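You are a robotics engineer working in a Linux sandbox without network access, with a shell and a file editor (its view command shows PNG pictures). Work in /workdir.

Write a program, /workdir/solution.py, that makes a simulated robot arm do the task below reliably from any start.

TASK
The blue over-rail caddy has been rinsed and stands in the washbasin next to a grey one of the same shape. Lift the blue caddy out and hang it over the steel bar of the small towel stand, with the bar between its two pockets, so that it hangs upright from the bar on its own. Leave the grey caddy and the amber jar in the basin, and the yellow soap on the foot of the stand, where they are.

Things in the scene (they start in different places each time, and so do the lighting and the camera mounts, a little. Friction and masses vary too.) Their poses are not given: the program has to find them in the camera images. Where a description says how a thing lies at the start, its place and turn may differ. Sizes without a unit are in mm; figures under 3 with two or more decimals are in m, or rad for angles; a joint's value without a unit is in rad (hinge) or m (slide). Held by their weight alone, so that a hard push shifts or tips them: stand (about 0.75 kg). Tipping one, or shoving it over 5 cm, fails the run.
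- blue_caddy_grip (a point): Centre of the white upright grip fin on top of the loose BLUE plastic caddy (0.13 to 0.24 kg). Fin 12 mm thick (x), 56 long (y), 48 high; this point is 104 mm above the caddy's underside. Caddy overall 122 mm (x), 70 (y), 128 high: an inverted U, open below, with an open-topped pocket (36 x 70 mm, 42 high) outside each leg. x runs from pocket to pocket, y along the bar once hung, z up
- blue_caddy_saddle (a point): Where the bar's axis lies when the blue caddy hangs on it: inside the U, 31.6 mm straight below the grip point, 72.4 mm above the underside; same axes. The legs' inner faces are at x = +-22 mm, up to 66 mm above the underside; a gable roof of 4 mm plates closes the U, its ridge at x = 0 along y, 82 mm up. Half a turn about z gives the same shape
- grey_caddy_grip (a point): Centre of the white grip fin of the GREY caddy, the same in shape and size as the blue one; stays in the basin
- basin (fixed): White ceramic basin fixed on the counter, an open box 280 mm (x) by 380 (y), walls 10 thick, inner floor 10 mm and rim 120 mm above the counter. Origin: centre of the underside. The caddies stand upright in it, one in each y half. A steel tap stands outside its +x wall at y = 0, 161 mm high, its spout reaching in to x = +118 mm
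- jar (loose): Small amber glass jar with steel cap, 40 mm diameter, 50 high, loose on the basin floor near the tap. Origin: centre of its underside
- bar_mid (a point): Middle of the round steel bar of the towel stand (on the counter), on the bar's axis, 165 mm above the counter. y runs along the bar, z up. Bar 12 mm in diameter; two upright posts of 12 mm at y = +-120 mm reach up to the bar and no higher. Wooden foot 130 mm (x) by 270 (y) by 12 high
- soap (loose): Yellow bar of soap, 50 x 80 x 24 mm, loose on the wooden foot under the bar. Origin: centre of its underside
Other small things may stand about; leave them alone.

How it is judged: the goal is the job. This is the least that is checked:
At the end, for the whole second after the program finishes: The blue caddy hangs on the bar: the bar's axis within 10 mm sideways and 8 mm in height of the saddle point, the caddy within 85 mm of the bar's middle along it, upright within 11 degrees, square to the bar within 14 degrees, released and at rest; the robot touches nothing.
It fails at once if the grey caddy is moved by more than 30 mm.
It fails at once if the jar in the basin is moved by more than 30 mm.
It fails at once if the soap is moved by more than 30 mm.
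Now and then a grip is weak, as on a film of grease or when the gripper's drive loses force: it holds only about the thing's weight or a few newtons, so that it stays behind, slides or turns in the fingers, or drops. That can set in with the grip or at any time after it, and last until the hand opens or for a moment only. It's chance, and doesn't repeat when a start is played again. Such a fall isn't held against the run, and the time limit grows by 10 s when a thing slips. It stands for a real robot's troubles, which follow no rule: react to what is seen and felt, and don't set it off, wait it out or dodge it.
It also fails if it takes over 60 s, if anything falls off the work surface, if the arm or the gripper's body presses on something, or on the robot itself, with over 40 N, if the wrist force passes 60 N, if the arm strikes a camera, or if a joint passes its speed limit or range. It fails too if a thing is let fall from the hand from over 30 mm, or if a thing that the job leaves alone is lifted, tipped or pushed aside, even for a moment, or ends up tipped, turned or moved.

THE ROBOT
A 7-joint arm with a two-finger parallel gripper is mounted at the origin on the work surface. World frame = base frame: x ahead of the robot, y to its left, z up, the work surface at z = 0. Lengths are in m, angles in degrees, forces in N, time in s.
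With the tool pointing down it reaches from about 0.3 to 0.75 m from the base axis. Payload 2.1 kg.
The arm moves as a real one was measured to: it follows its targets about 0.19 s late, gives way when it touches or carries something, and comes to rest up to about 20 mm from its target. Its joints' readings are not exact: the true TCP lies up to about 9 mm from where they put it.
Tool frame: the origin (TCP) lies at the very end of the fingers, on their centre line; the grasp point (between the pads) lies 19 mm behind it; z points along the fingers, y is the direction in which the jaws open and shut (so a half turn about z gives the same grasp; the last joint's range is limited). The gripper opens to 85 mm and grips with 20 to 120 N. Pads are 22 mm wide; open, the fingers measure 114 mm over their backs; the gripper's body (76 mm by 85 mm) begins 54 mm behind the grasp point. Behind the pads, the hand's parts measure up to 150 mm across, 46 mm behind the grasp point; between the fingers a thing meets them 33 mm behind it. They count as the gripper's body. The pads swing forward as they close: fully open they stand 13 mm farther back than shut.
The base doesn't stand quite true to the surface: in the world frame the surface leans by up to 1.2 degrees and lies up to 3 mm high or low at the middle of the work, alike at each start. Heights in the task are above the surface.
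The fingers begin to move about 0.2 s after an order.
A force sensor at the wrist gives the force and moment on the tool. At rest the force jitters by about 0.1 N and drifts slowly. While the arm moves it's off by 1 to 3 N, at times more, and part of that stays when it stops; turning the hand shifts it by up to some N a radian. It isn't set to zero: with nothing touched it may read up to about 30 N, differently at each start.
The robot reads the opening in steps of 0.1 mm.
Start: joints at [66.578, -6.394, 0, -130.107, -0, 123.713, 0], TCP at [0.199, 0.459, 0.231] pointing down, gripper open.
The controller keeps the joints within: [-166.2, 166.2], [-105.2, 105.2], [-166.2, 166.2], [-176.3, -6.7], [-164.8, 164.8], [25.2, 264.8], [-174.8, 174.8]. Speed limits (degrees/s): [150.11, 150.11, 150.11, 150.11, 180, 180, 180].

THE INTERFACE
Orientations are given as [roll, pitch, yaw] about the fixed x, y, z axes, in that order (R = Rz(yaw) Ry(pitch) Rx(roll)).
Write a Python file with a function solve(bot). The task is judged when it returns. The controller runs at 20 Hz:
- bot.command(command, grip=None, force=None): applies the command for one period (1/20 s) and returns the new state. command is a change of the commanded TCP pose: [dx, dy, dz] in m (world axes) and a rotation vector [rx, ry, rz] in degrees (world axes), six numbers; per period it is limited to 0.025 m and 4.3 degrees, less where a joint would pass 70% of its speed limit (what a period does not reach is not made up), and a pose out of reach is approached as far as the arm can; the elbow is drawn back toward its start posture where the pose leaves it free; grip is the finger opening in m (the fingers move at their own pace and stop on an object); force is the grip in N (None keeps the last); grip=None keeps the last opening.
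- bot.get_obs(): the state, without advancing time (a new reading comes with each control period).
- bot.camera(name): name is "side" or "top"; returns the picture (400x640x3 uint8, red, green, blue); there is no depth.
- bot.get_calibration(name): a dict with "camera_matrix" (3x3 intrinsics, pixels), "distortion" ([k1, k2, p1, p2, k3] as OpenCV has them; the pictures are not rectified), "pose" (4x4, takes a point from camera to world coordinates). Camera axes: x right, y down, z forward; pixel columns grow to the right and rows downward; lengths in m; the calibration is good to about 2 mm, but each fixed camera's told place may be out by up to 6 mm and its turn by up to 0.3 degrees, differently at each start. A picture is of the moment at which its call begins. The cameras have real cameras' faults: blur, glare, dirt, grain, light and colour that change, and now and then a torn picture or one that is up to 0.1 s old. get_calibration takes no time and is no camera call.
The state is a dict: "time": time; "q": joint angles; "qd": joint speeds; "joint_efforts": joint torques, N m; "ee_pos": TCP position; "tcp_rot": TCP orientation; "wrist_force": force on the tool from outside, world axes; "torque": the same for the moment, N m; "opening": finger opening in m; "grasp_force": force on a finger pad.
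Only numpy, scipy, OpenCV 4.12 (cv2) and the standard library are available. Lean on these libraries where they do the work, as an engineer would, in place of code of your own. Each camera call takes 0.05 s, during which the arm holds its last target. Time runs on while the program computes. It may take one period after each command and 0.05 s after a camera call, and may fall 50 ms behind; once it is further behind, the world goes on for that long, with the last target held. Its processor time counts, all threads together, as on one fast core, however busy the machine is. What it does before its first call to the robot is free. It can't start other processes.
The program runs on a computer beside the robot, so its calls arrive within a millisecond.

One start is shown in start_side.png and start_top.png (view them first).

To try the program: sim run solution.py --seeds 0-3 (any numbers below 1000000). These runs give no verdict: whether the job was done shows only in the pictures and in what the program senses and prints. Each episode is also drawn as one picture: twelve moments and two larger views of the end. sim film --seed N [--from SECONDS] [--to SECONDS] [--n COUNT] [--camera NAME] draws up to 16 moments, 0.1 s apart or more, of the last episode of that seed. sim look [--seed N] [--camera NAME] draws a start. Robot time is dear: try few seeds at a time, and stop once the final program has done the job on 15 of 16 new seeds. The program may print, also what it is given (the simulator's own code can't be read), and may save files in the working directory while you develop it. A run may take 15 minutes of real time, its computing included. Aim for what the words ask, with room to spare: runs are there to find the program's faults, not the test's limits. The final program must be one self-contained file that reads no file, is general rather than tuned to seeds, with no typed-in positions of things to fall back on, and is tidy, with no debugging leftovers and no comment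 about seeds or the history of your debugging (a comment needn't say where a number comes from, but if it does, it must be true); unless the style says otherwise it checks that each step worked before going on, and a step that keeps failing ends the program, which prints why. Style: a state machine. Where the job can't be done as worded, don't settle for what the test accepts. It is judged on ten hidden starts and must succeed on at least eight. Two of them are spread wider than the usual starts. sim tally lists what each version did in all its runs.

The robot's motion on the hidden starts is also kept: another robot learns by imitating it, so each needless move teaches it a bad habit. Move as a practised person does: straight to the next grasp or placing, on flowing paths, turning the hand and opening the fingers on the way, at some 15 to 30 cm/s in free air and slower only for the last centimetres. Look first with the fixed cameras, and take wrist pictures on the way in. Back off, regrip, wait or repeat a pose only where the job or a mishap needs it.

View /workdir/start_side.png

View /workdir/start_top.png

```bash
cd /workdir; ls -la; sim --help; sim run --help; sim look --help; sim film --help; nproc; python3 -V; python3 -c "import scipy,numpy,cv2;print(scipy.__version__,numpy.__version__,cv2.__version__)"; pip list 2>/dev/null
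```

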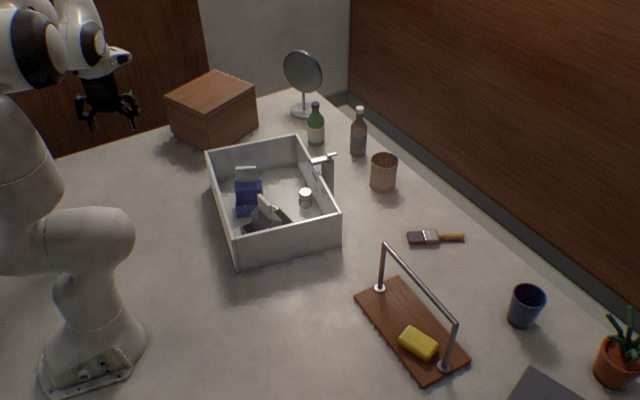

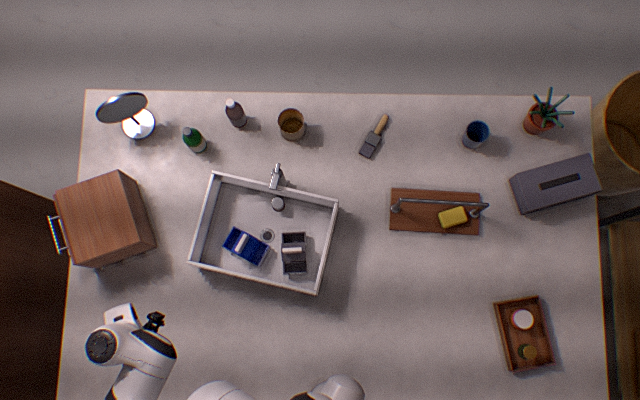

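```text
total 828
drwxr-xr-x  3 agent agent   4096 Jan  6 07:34 .
drwxr-xr-x 23 root  root    4096 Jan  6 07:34 ..
drwxr-xr-x  2 agent agent   4096 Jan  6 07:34 pics
-rw-r--r--  1 agent agent 376110 Jan  1  1970 start_side.png
-rw-r--r--  1 agent agent 456872 Jan  1  1970 start_top.png
usage: sim [-h] {run,look,film,tally} ...

positional arguments:
  {run,look,film,tally}

options:
  -h, --help            show this help message and exit
usage: sim run [-h] [--seeds SEEDS] [--film] program

positional arguments:
  program

options:
  -h, --help     show this help message and exit
  --seeds SEEDS
  --film
usage: sim look [-h] [--seed SEED] [--camera CAMERA]

options:
  -h, --help       show this help message and exit
  --seed SEED
  --camera CAMERA
usage: sim film [-h] [--seed SEED] [--from START] [--to STOP] [--n N]
                [--camera CAMERA]

options:
  -h, --help       show this help message and exit
  --seed SEED
  --from START
  --to STOP
  --n N
  --camera CAMERA
4
Python 3.13.15
1.16.1 2.3.5 4.12.0
```

```bash
cd /workdir; sim look --seed 1; ls -la pics; mkdir -p dev data; cat > dev/grab.py <<'E'
import numpy as np, pickle, time, os
def solve(bot):
    o=bot.get_obs(); print(o)
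    d={'obs':o}
    for n in ('top','side'):
        d[n+'_cal']=bot.get_calibration(n)
        d[n]=[bot.camera(n) for _ in range(4)]
        print(d[n+'_cal'])
    k=len(os.listdir('/workdir/data'))
    pickle.dump(d,open('/workdir/data/g%03d.pkl'%k,'wb'))
    print(k,[a for a in dir(bot) if not a.startswith('_')])
E
time sim run dev/grab.py --seeds 0-1; ls data pics; sim tally
```

```text
picture: /workdir/pics/look_1.png
total 360
drwxr-xr-x 2 agent agent   4096 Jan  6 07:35 .
drwxr-xr-x 3 agent agent   4096 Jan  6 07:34 ..
-rw-r--r-- 1 agent agent 358755 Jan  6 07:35 look_1.png
seed 0: ran (1.7 s)
  peaks (forces smoothed over 0.04 s; joint_speed as a share of its limit): {'wrist_N': 0.05, 'joint_speed': 0.0}
  printed:
    {'time': 0.0, 'q': array([ 6.65767067e+01, -6.04076930e+00,  1.91225285e-03, -1.30071900e+02,
           -6.25960963e-04,  1.23715692e+02,  1.88579809e-03]), 'qd': array([-0.12699656, -0.01896433, -0.07247169,  0.01117356,  0.06499708,
            0.19219886,  0.02771946]), 'joint_efforts': array([ -0.07125479, -27.58039746,  -0.18883408,  23.4068847 ,
             0.66673191,   2.55384107,  -0.06040117]), 'ee_pos': array([0.19860694, 0.45847784, 0.2285146 ]), 'tcp_rot': array([179.99926961,   0.31543905,  66.57706881]), 'wrist_force': array([  3.37147448,   6.41883091, -10.74764105]), 'torque': array([ 0.14973568, -0.20358609, -0.0777823 ]), 'grasp_force': 0.0, 'opening': 0.08537600000000001}
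    {'camera_matrix': array([[605.4,   0. , 328. ],
           [  0. , 605.4, 205. ],
           [  0. ,   0. ,   1. ]]), 'distortion': array([0.0334, 0.    , 0.    , 0.    , 0.    ]), 'pose': array([[-7.28143860e-03, -9.83813924e-01,  1.79045087e-01,
             2.63257127e-01],
           [-9.99957276e-01,  6.14403406e-03, -6.90631210e-03,
             2.59425000e-04],
           [ 5.69446689e-03, -1.79087726e-01, -9.83816629e-01,
             1.83475733e+00],
           [ 0.00000000e+00,  0.00000000e+00,  0.00000000e+00,
             1.00000000e+00]])}
    {'camera_matrix': array([[507.77777778,   0.        , 325.94444444],
           [  0.        , 507.77777778, 210.83333333],
           [  0.        ,   0.        ,   1.        ]]), 'distortion': array([-0.0038,  0.    ,  0.    ,  0.    ,  0.    ]), 'pose': array([[ 0.83283687, -0.36387702,  0.41710462,  0.0563666 ],
           [-0.5534956 , -0.55433249,  0.62157711, -0.78729329],
           [ 0.00503702, -0.74853791, -0.66307286,  0.94313736],
           [ 0.        ,  0.        ,  0.        ,  1.        ]])}
    1 ['PlanningError', 'camera', 'command', 'get_calibration', 'get_obs']
seed 1: ran (1.7 s)
  peaks (forces smoothed over 0.04 s; joint_speed as a share of its limit): {'wrist_N': 0.05, 'joint_speed': 0.0}
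  printed:
    {'time': 0.0, 'q': array([ 6.65779137e+01, -6.03966312e+00,  2.28957110e-04, -1.30073101e+02,
           -2.84992829e-04,  1.23718884e+02, -4.99963813e-04]), 'qd': array([-0.11032447,  0.02337682,  0.14504814,  0.10980485,  0.07930852,
            0.10565768,  0.06038313]), 'joint_efforts': array([ -0.07048249, -27.57465081,  -0.18607146,  23.41372544,
             0.67185095,   2.55604819,  -0.06049115]), 'ee_pos': array([0.19861123, 0.45848107, 0.22850031]), 'tcp_rot': array([179.99974247,   0.31455407,  66.57879941]), 'wrist_force': array([ 0.93897791, -6.16285296, -2.7726008 ]), 'torque': array([-0.06241081,  0.01126681, -0.07391816]), 'grasp_force': 0.0, 'opening': 0.08537600000000001}
    {'camera_matrix': array([[605.4,   0. , 328. ],
           [  0. , 605.4, 205. ],
           [  0. ,   0. ,   1. ]]), 'distortion': array([0.0334, 0.    , 0.    , 0.    , 0.    ]), 'pose': array([[-1.98496651e-02, -9.82705355e-01,  1.84109144e-01,
             2.45851212e-01],
           [-9.99802708e-01,  1.96451600e-02, -2.93491654e-03,
             1.09432657e-02],
           [-7.32695399e-04, -1.84131078e-01, -9.82901424e-01,
             1.85584352e+00],
           [ 0.00000000e+00,  0.00000000e+00,  0.00000000e+00,
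             1.00000000e+00]])}
    {'camera_matrix': array([[507.77777778,   0.        , 325.94444444],
           [  0.        , 507.77777778, 210.83333333],
           [  0.        ,   0.        ,   1.        ]]), 'distortion': array([-0.0038,  0.    ,  0.    ,  0.    ,  0.    ]), 'pose': array([[ 0.81913164, -0.39790896,  0.41314866,  0.05600162],
           [-0.57321053, -0.54111135,  0.61532771, -0.77288843],
           [-0.02128498, -0.74085556, -0.67132703,  0.95748172],
           [ 0.        ,  0.        ,  0.        ,  1.        ]])}
    0 ['PlanningError', 'camera', 'command', 'get_calibration', 'get_obs']
2 run
data:
g000.pkl
g001.pkl

pics:
look_1.png
version 1, dev/grab.py: 2 runs, on seeds 0-1; peak wrist force 0 N, highest fall 0 mm, largest shift of a thing to be left alone 0 mm
The program as it stands hasn't run.

real	0m6.569s
user	0m0.026s
sys	0m0.004s
```

```bash
cd /workdir; rm data/*; cat > dev/grab.py <<'E'
import numpy as np, pickle
def solve(bot):
    d={'obs':bot.get_obs()}
    for n in ('top','side'):
        d[n+'_cal']=bot.get_calibration(n); d[n]=[]
    for _ in range(4):
        for n in ('top','side'): d[n].append(bot.camera(n))
    k='%d'%(abs(d['top_cal']['pose'][0,3])*1e8)
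    pickle.dump(d,open('/workdir/data/t%s.pkl'%k,'wb'))
    print('KEY',k)
E
cat > dev/ren.py <<'E'
import sys,re,os
s=None
for l in sys.stdin:
    m=re.match(r'seed (\d+)',l)
    if m: s=int(m.group(1))
    m=re.search(r'KEY (\d+)',l)
    if m: os.rename('data/t%s.pkl'%m.group(1),'data/g%03d.pkl'%s)
E
sim run dev/grab.py --seeds 0-23 | python3 dev/ren.py; ls data
cat > dev/sheet.py <<'E'
import pickle,cv2,numpy as np
for n in ('top','side'):
  for b in (0,12):
    ims=[pickle.load(open('data/g%03d.pkl'%i,'rb'))[n][0][...,::-1] for i in range(b,b+12)]
    cv2.imwrite('pics/sheet_%s%d.png'%(n,b),np.vstack([np.hstack(ims[i:i+3]) for i in range(0,12,3)]))
E
python3 dev/sheet.py
```

View /workdir/pics/sheet_top0.png

View /workdir/pics/sheet_side0.png

```text
g000.pkl
g001.pkl
g002.pkl
g003.pkl
g004.pkl
g005.pkl
g006.pkl
g007.pkl
g008.pkl
g009.pkl
g010.pkl
g011.pkl
g012.pkl
g013.pkl
g014.pkl
g015.pkl
g016.pkl
g017.pkl
g018.pkl
g019.pkl
g020.pkl
g021.pkl
g022.pkl
g023.pkl
```

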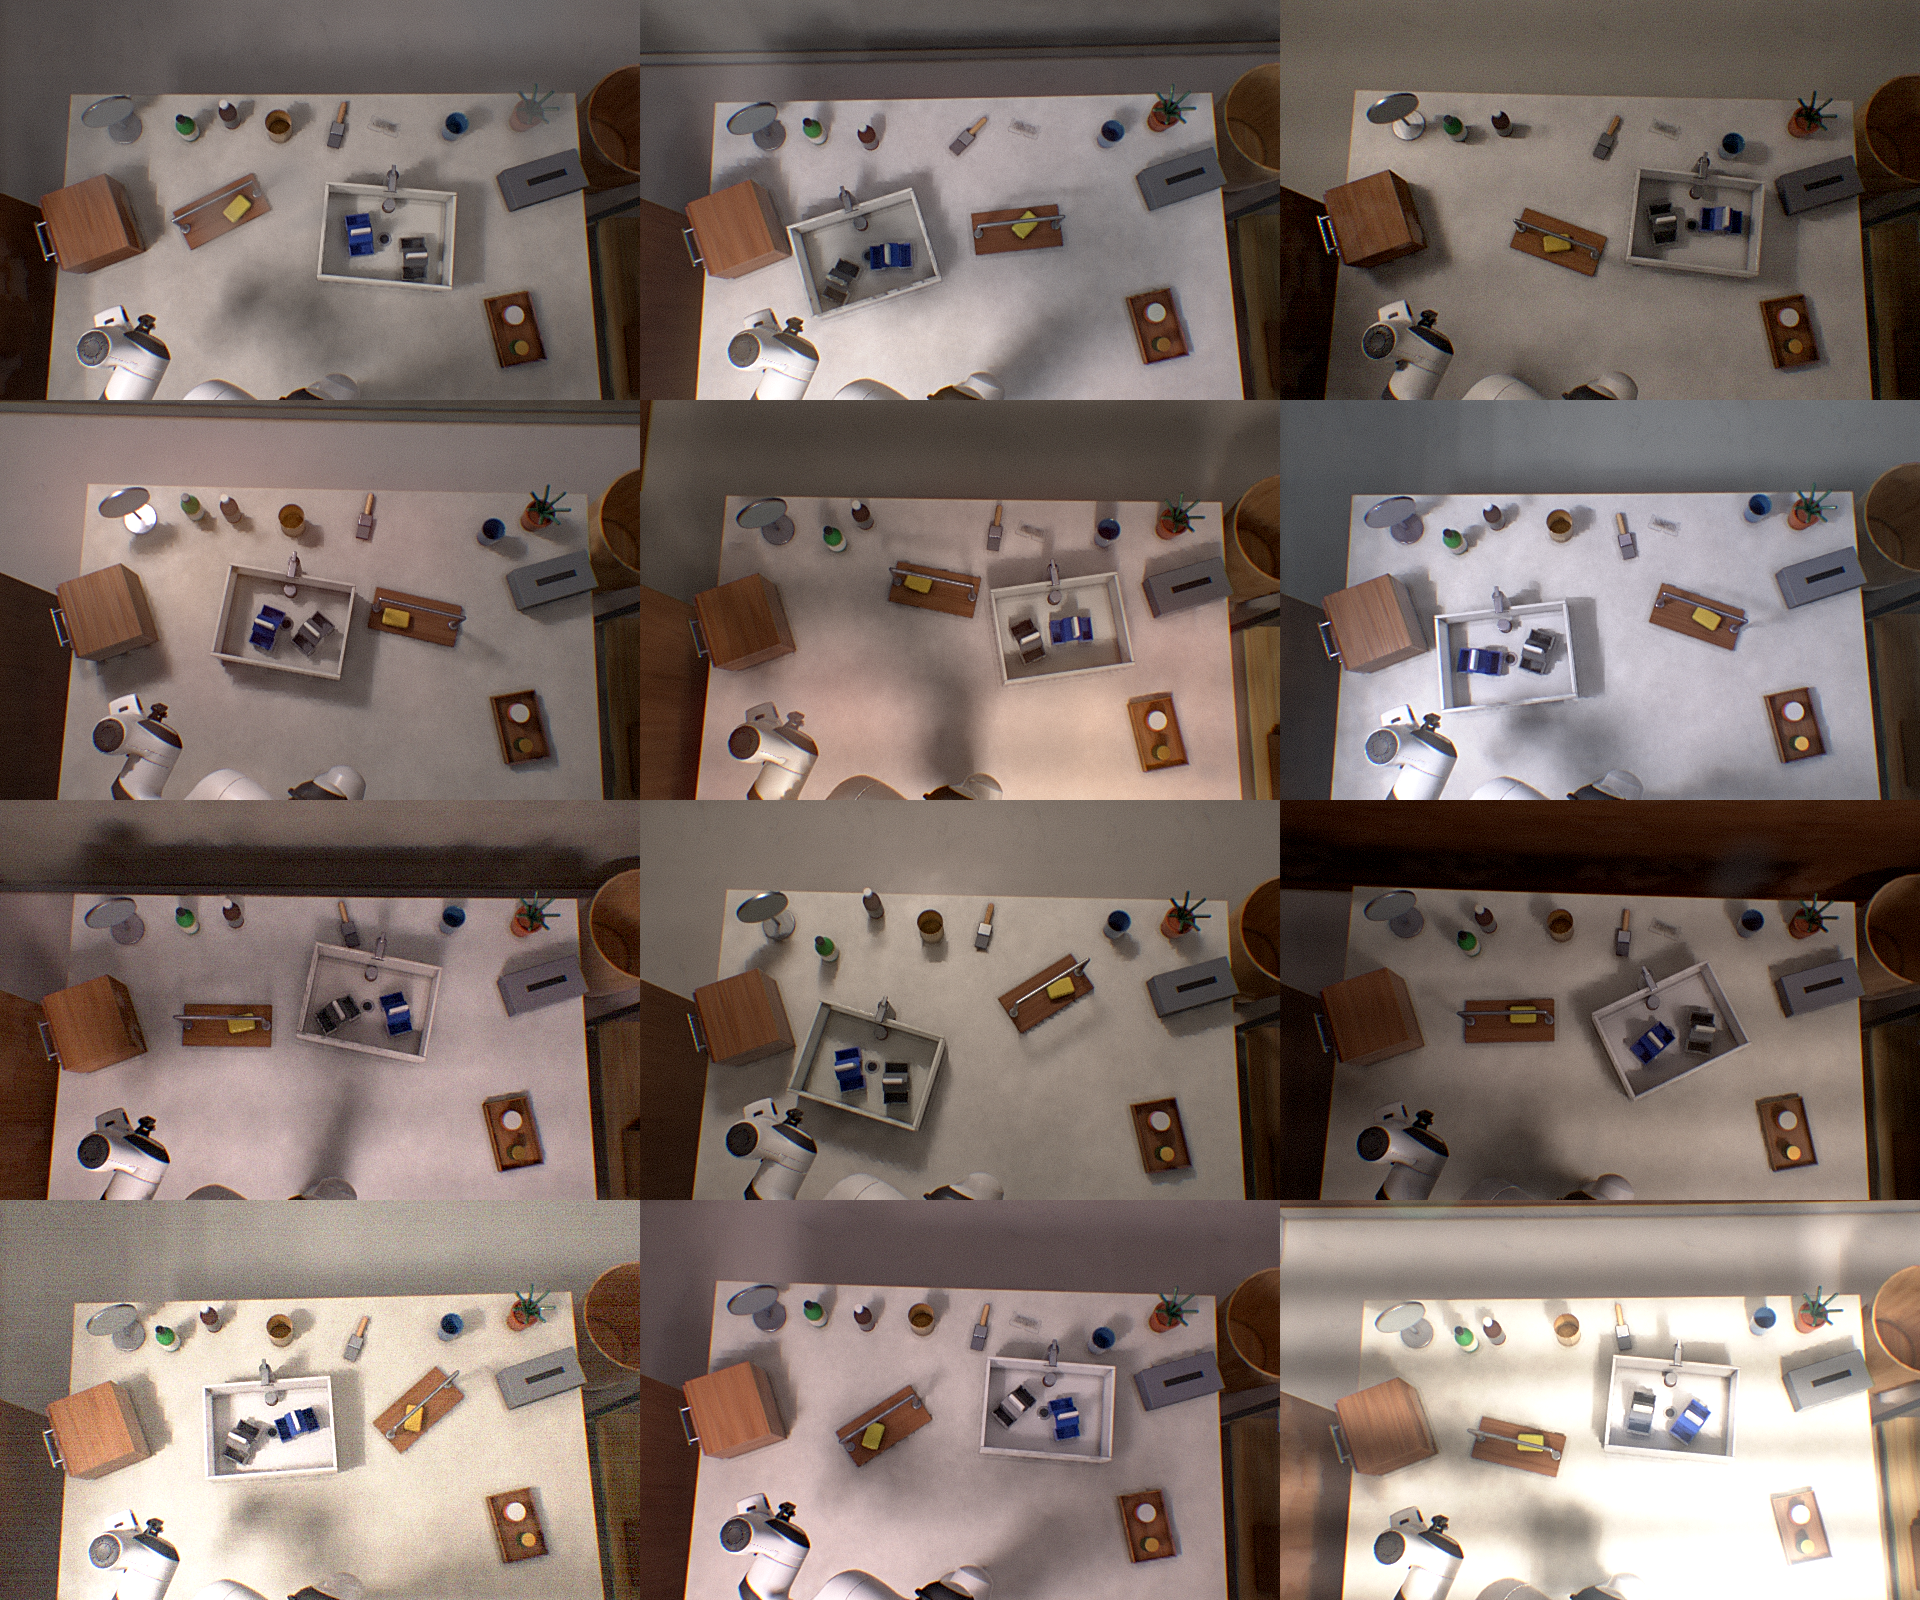

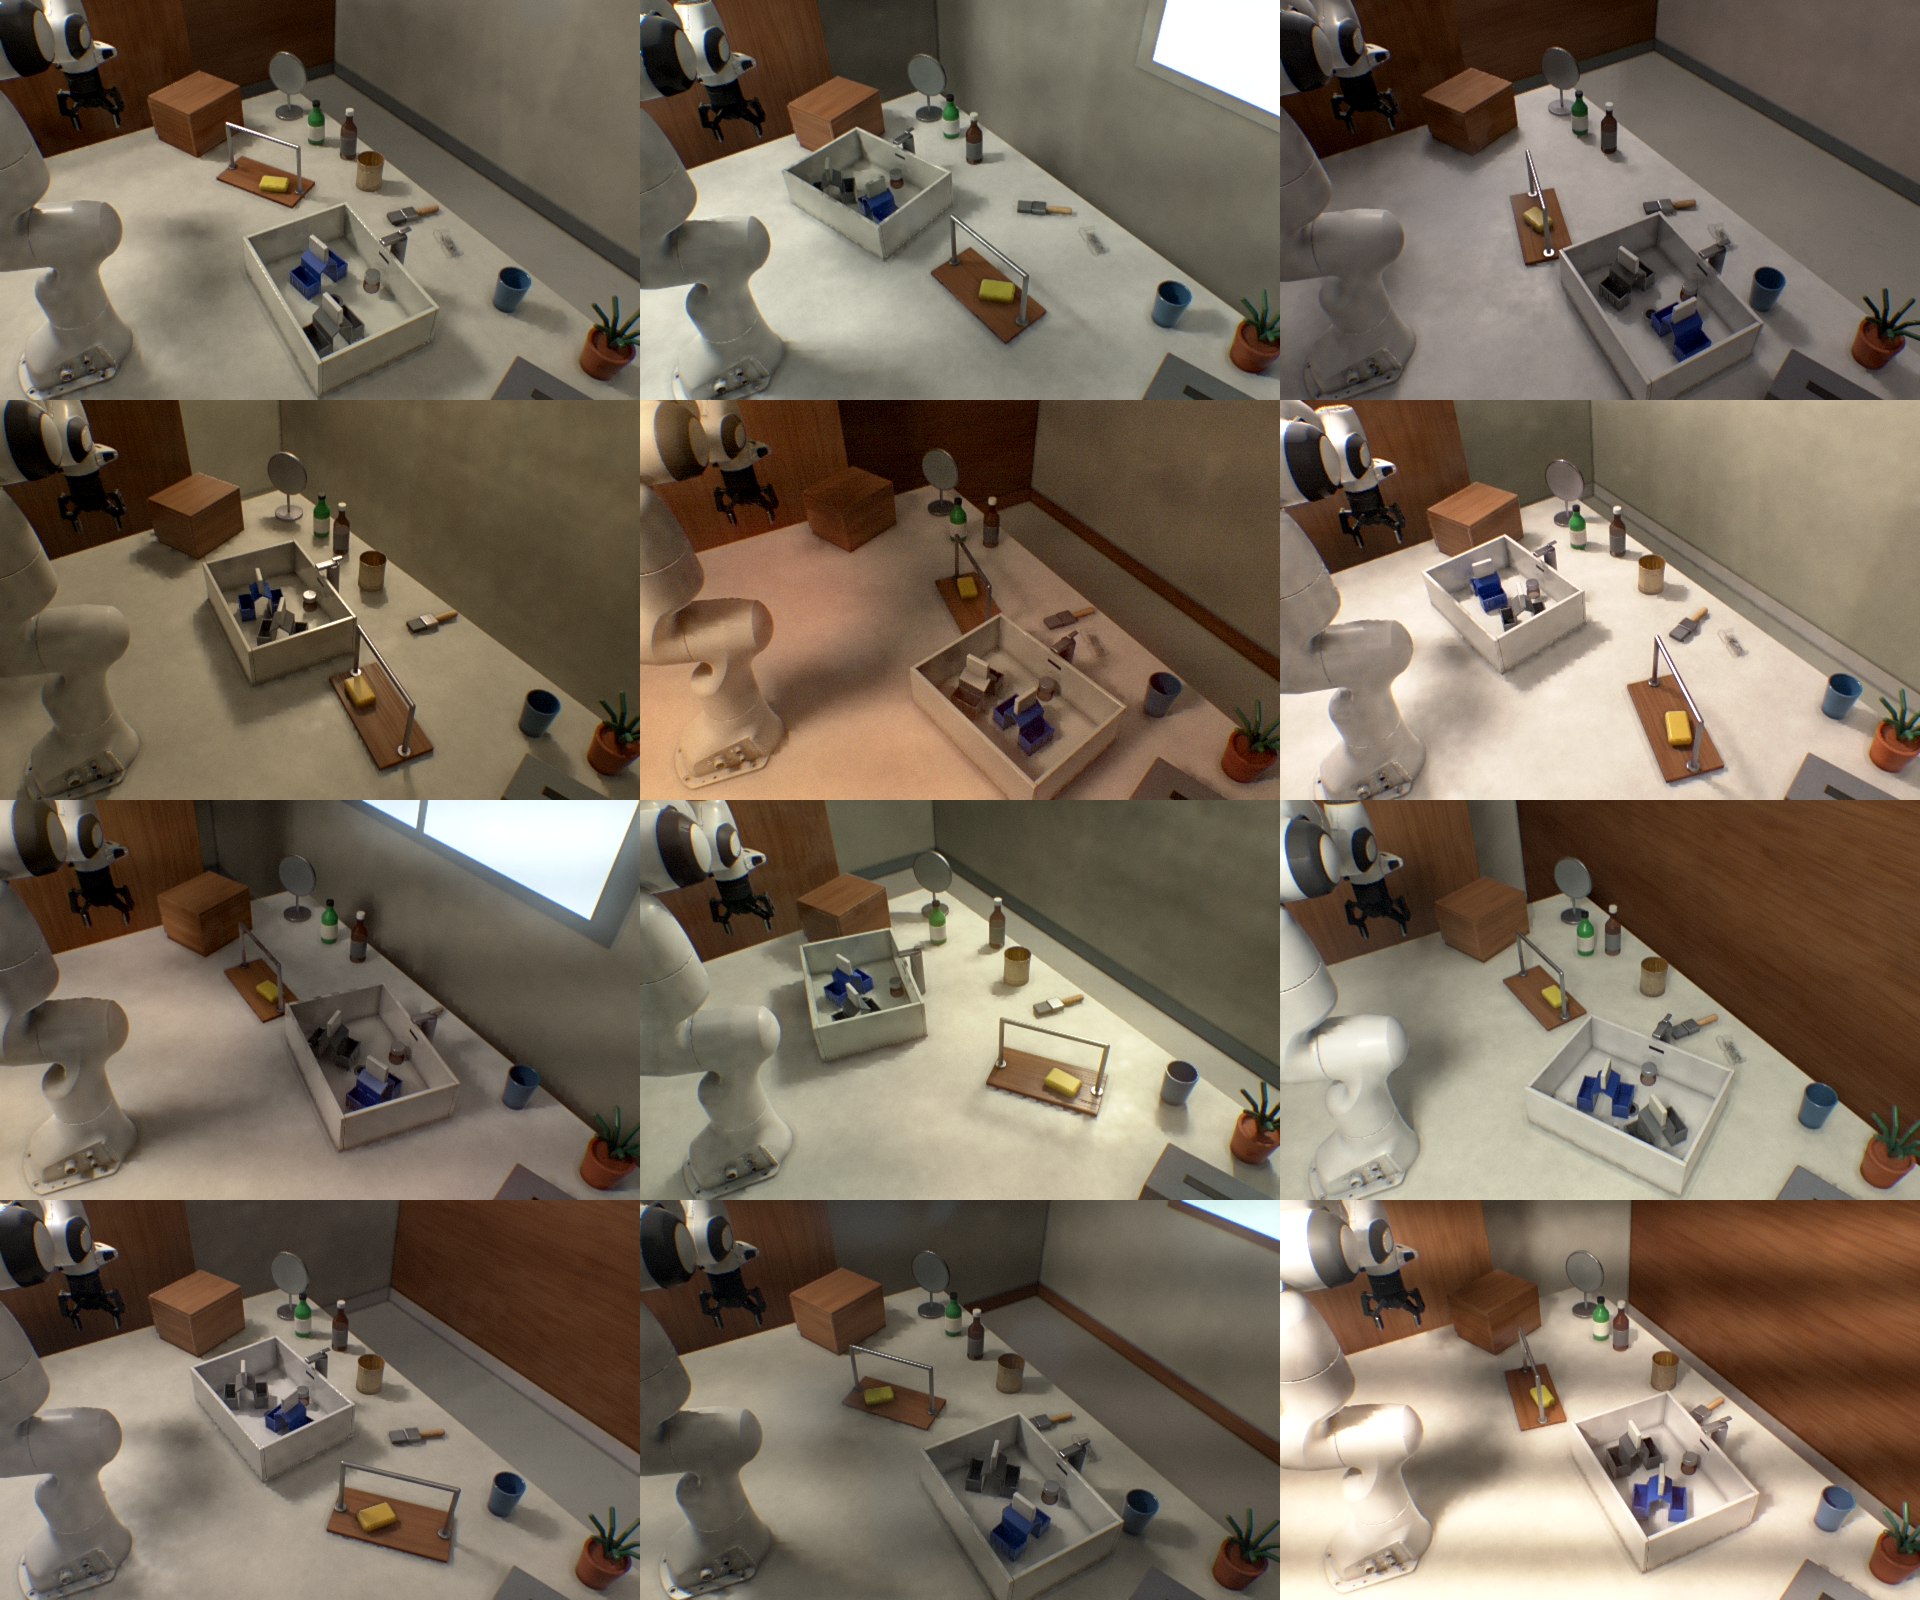

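```bash
cd /workdir; cat > dev/zoom.py <<'E'
import pickle,cv2,numpy as np
def L(i,n): return np.mean(pickle.load(open('data/g%03d.pkl'%i,'rb'))[n],0).astype(np.uint8)[...,::-1]
def Z(i,n,x,y,r=50): return cv2.resize(L(i,n)[y-r:y+r,x-r:x+r],(500,500),interpolation=cv2.INTER_CUBIC)
a=[Z(0,'top',360,235,35),Z(0,'side',318,265),Z(11,'top',410,220,35),Z(11,'side',380,295)]
b=[Z(0,'top',222,210,60),Z(0,'side',265,165,60),Z(7,'top',405,195,60),Z(7,'side',410,265,70)]
c=[Z(4,'top',432,230,35),Z(4,'side',382,322),Z(5,'top',198,260,35),Z(5,'side',208,187)]
cv2.imwrite('pics/z.png',np.vstack([np.hstack(a),np.hstack(b),np.hstack(c)]))
E
python3 dev/zoom.py
```

View /workdir/pics/z.png

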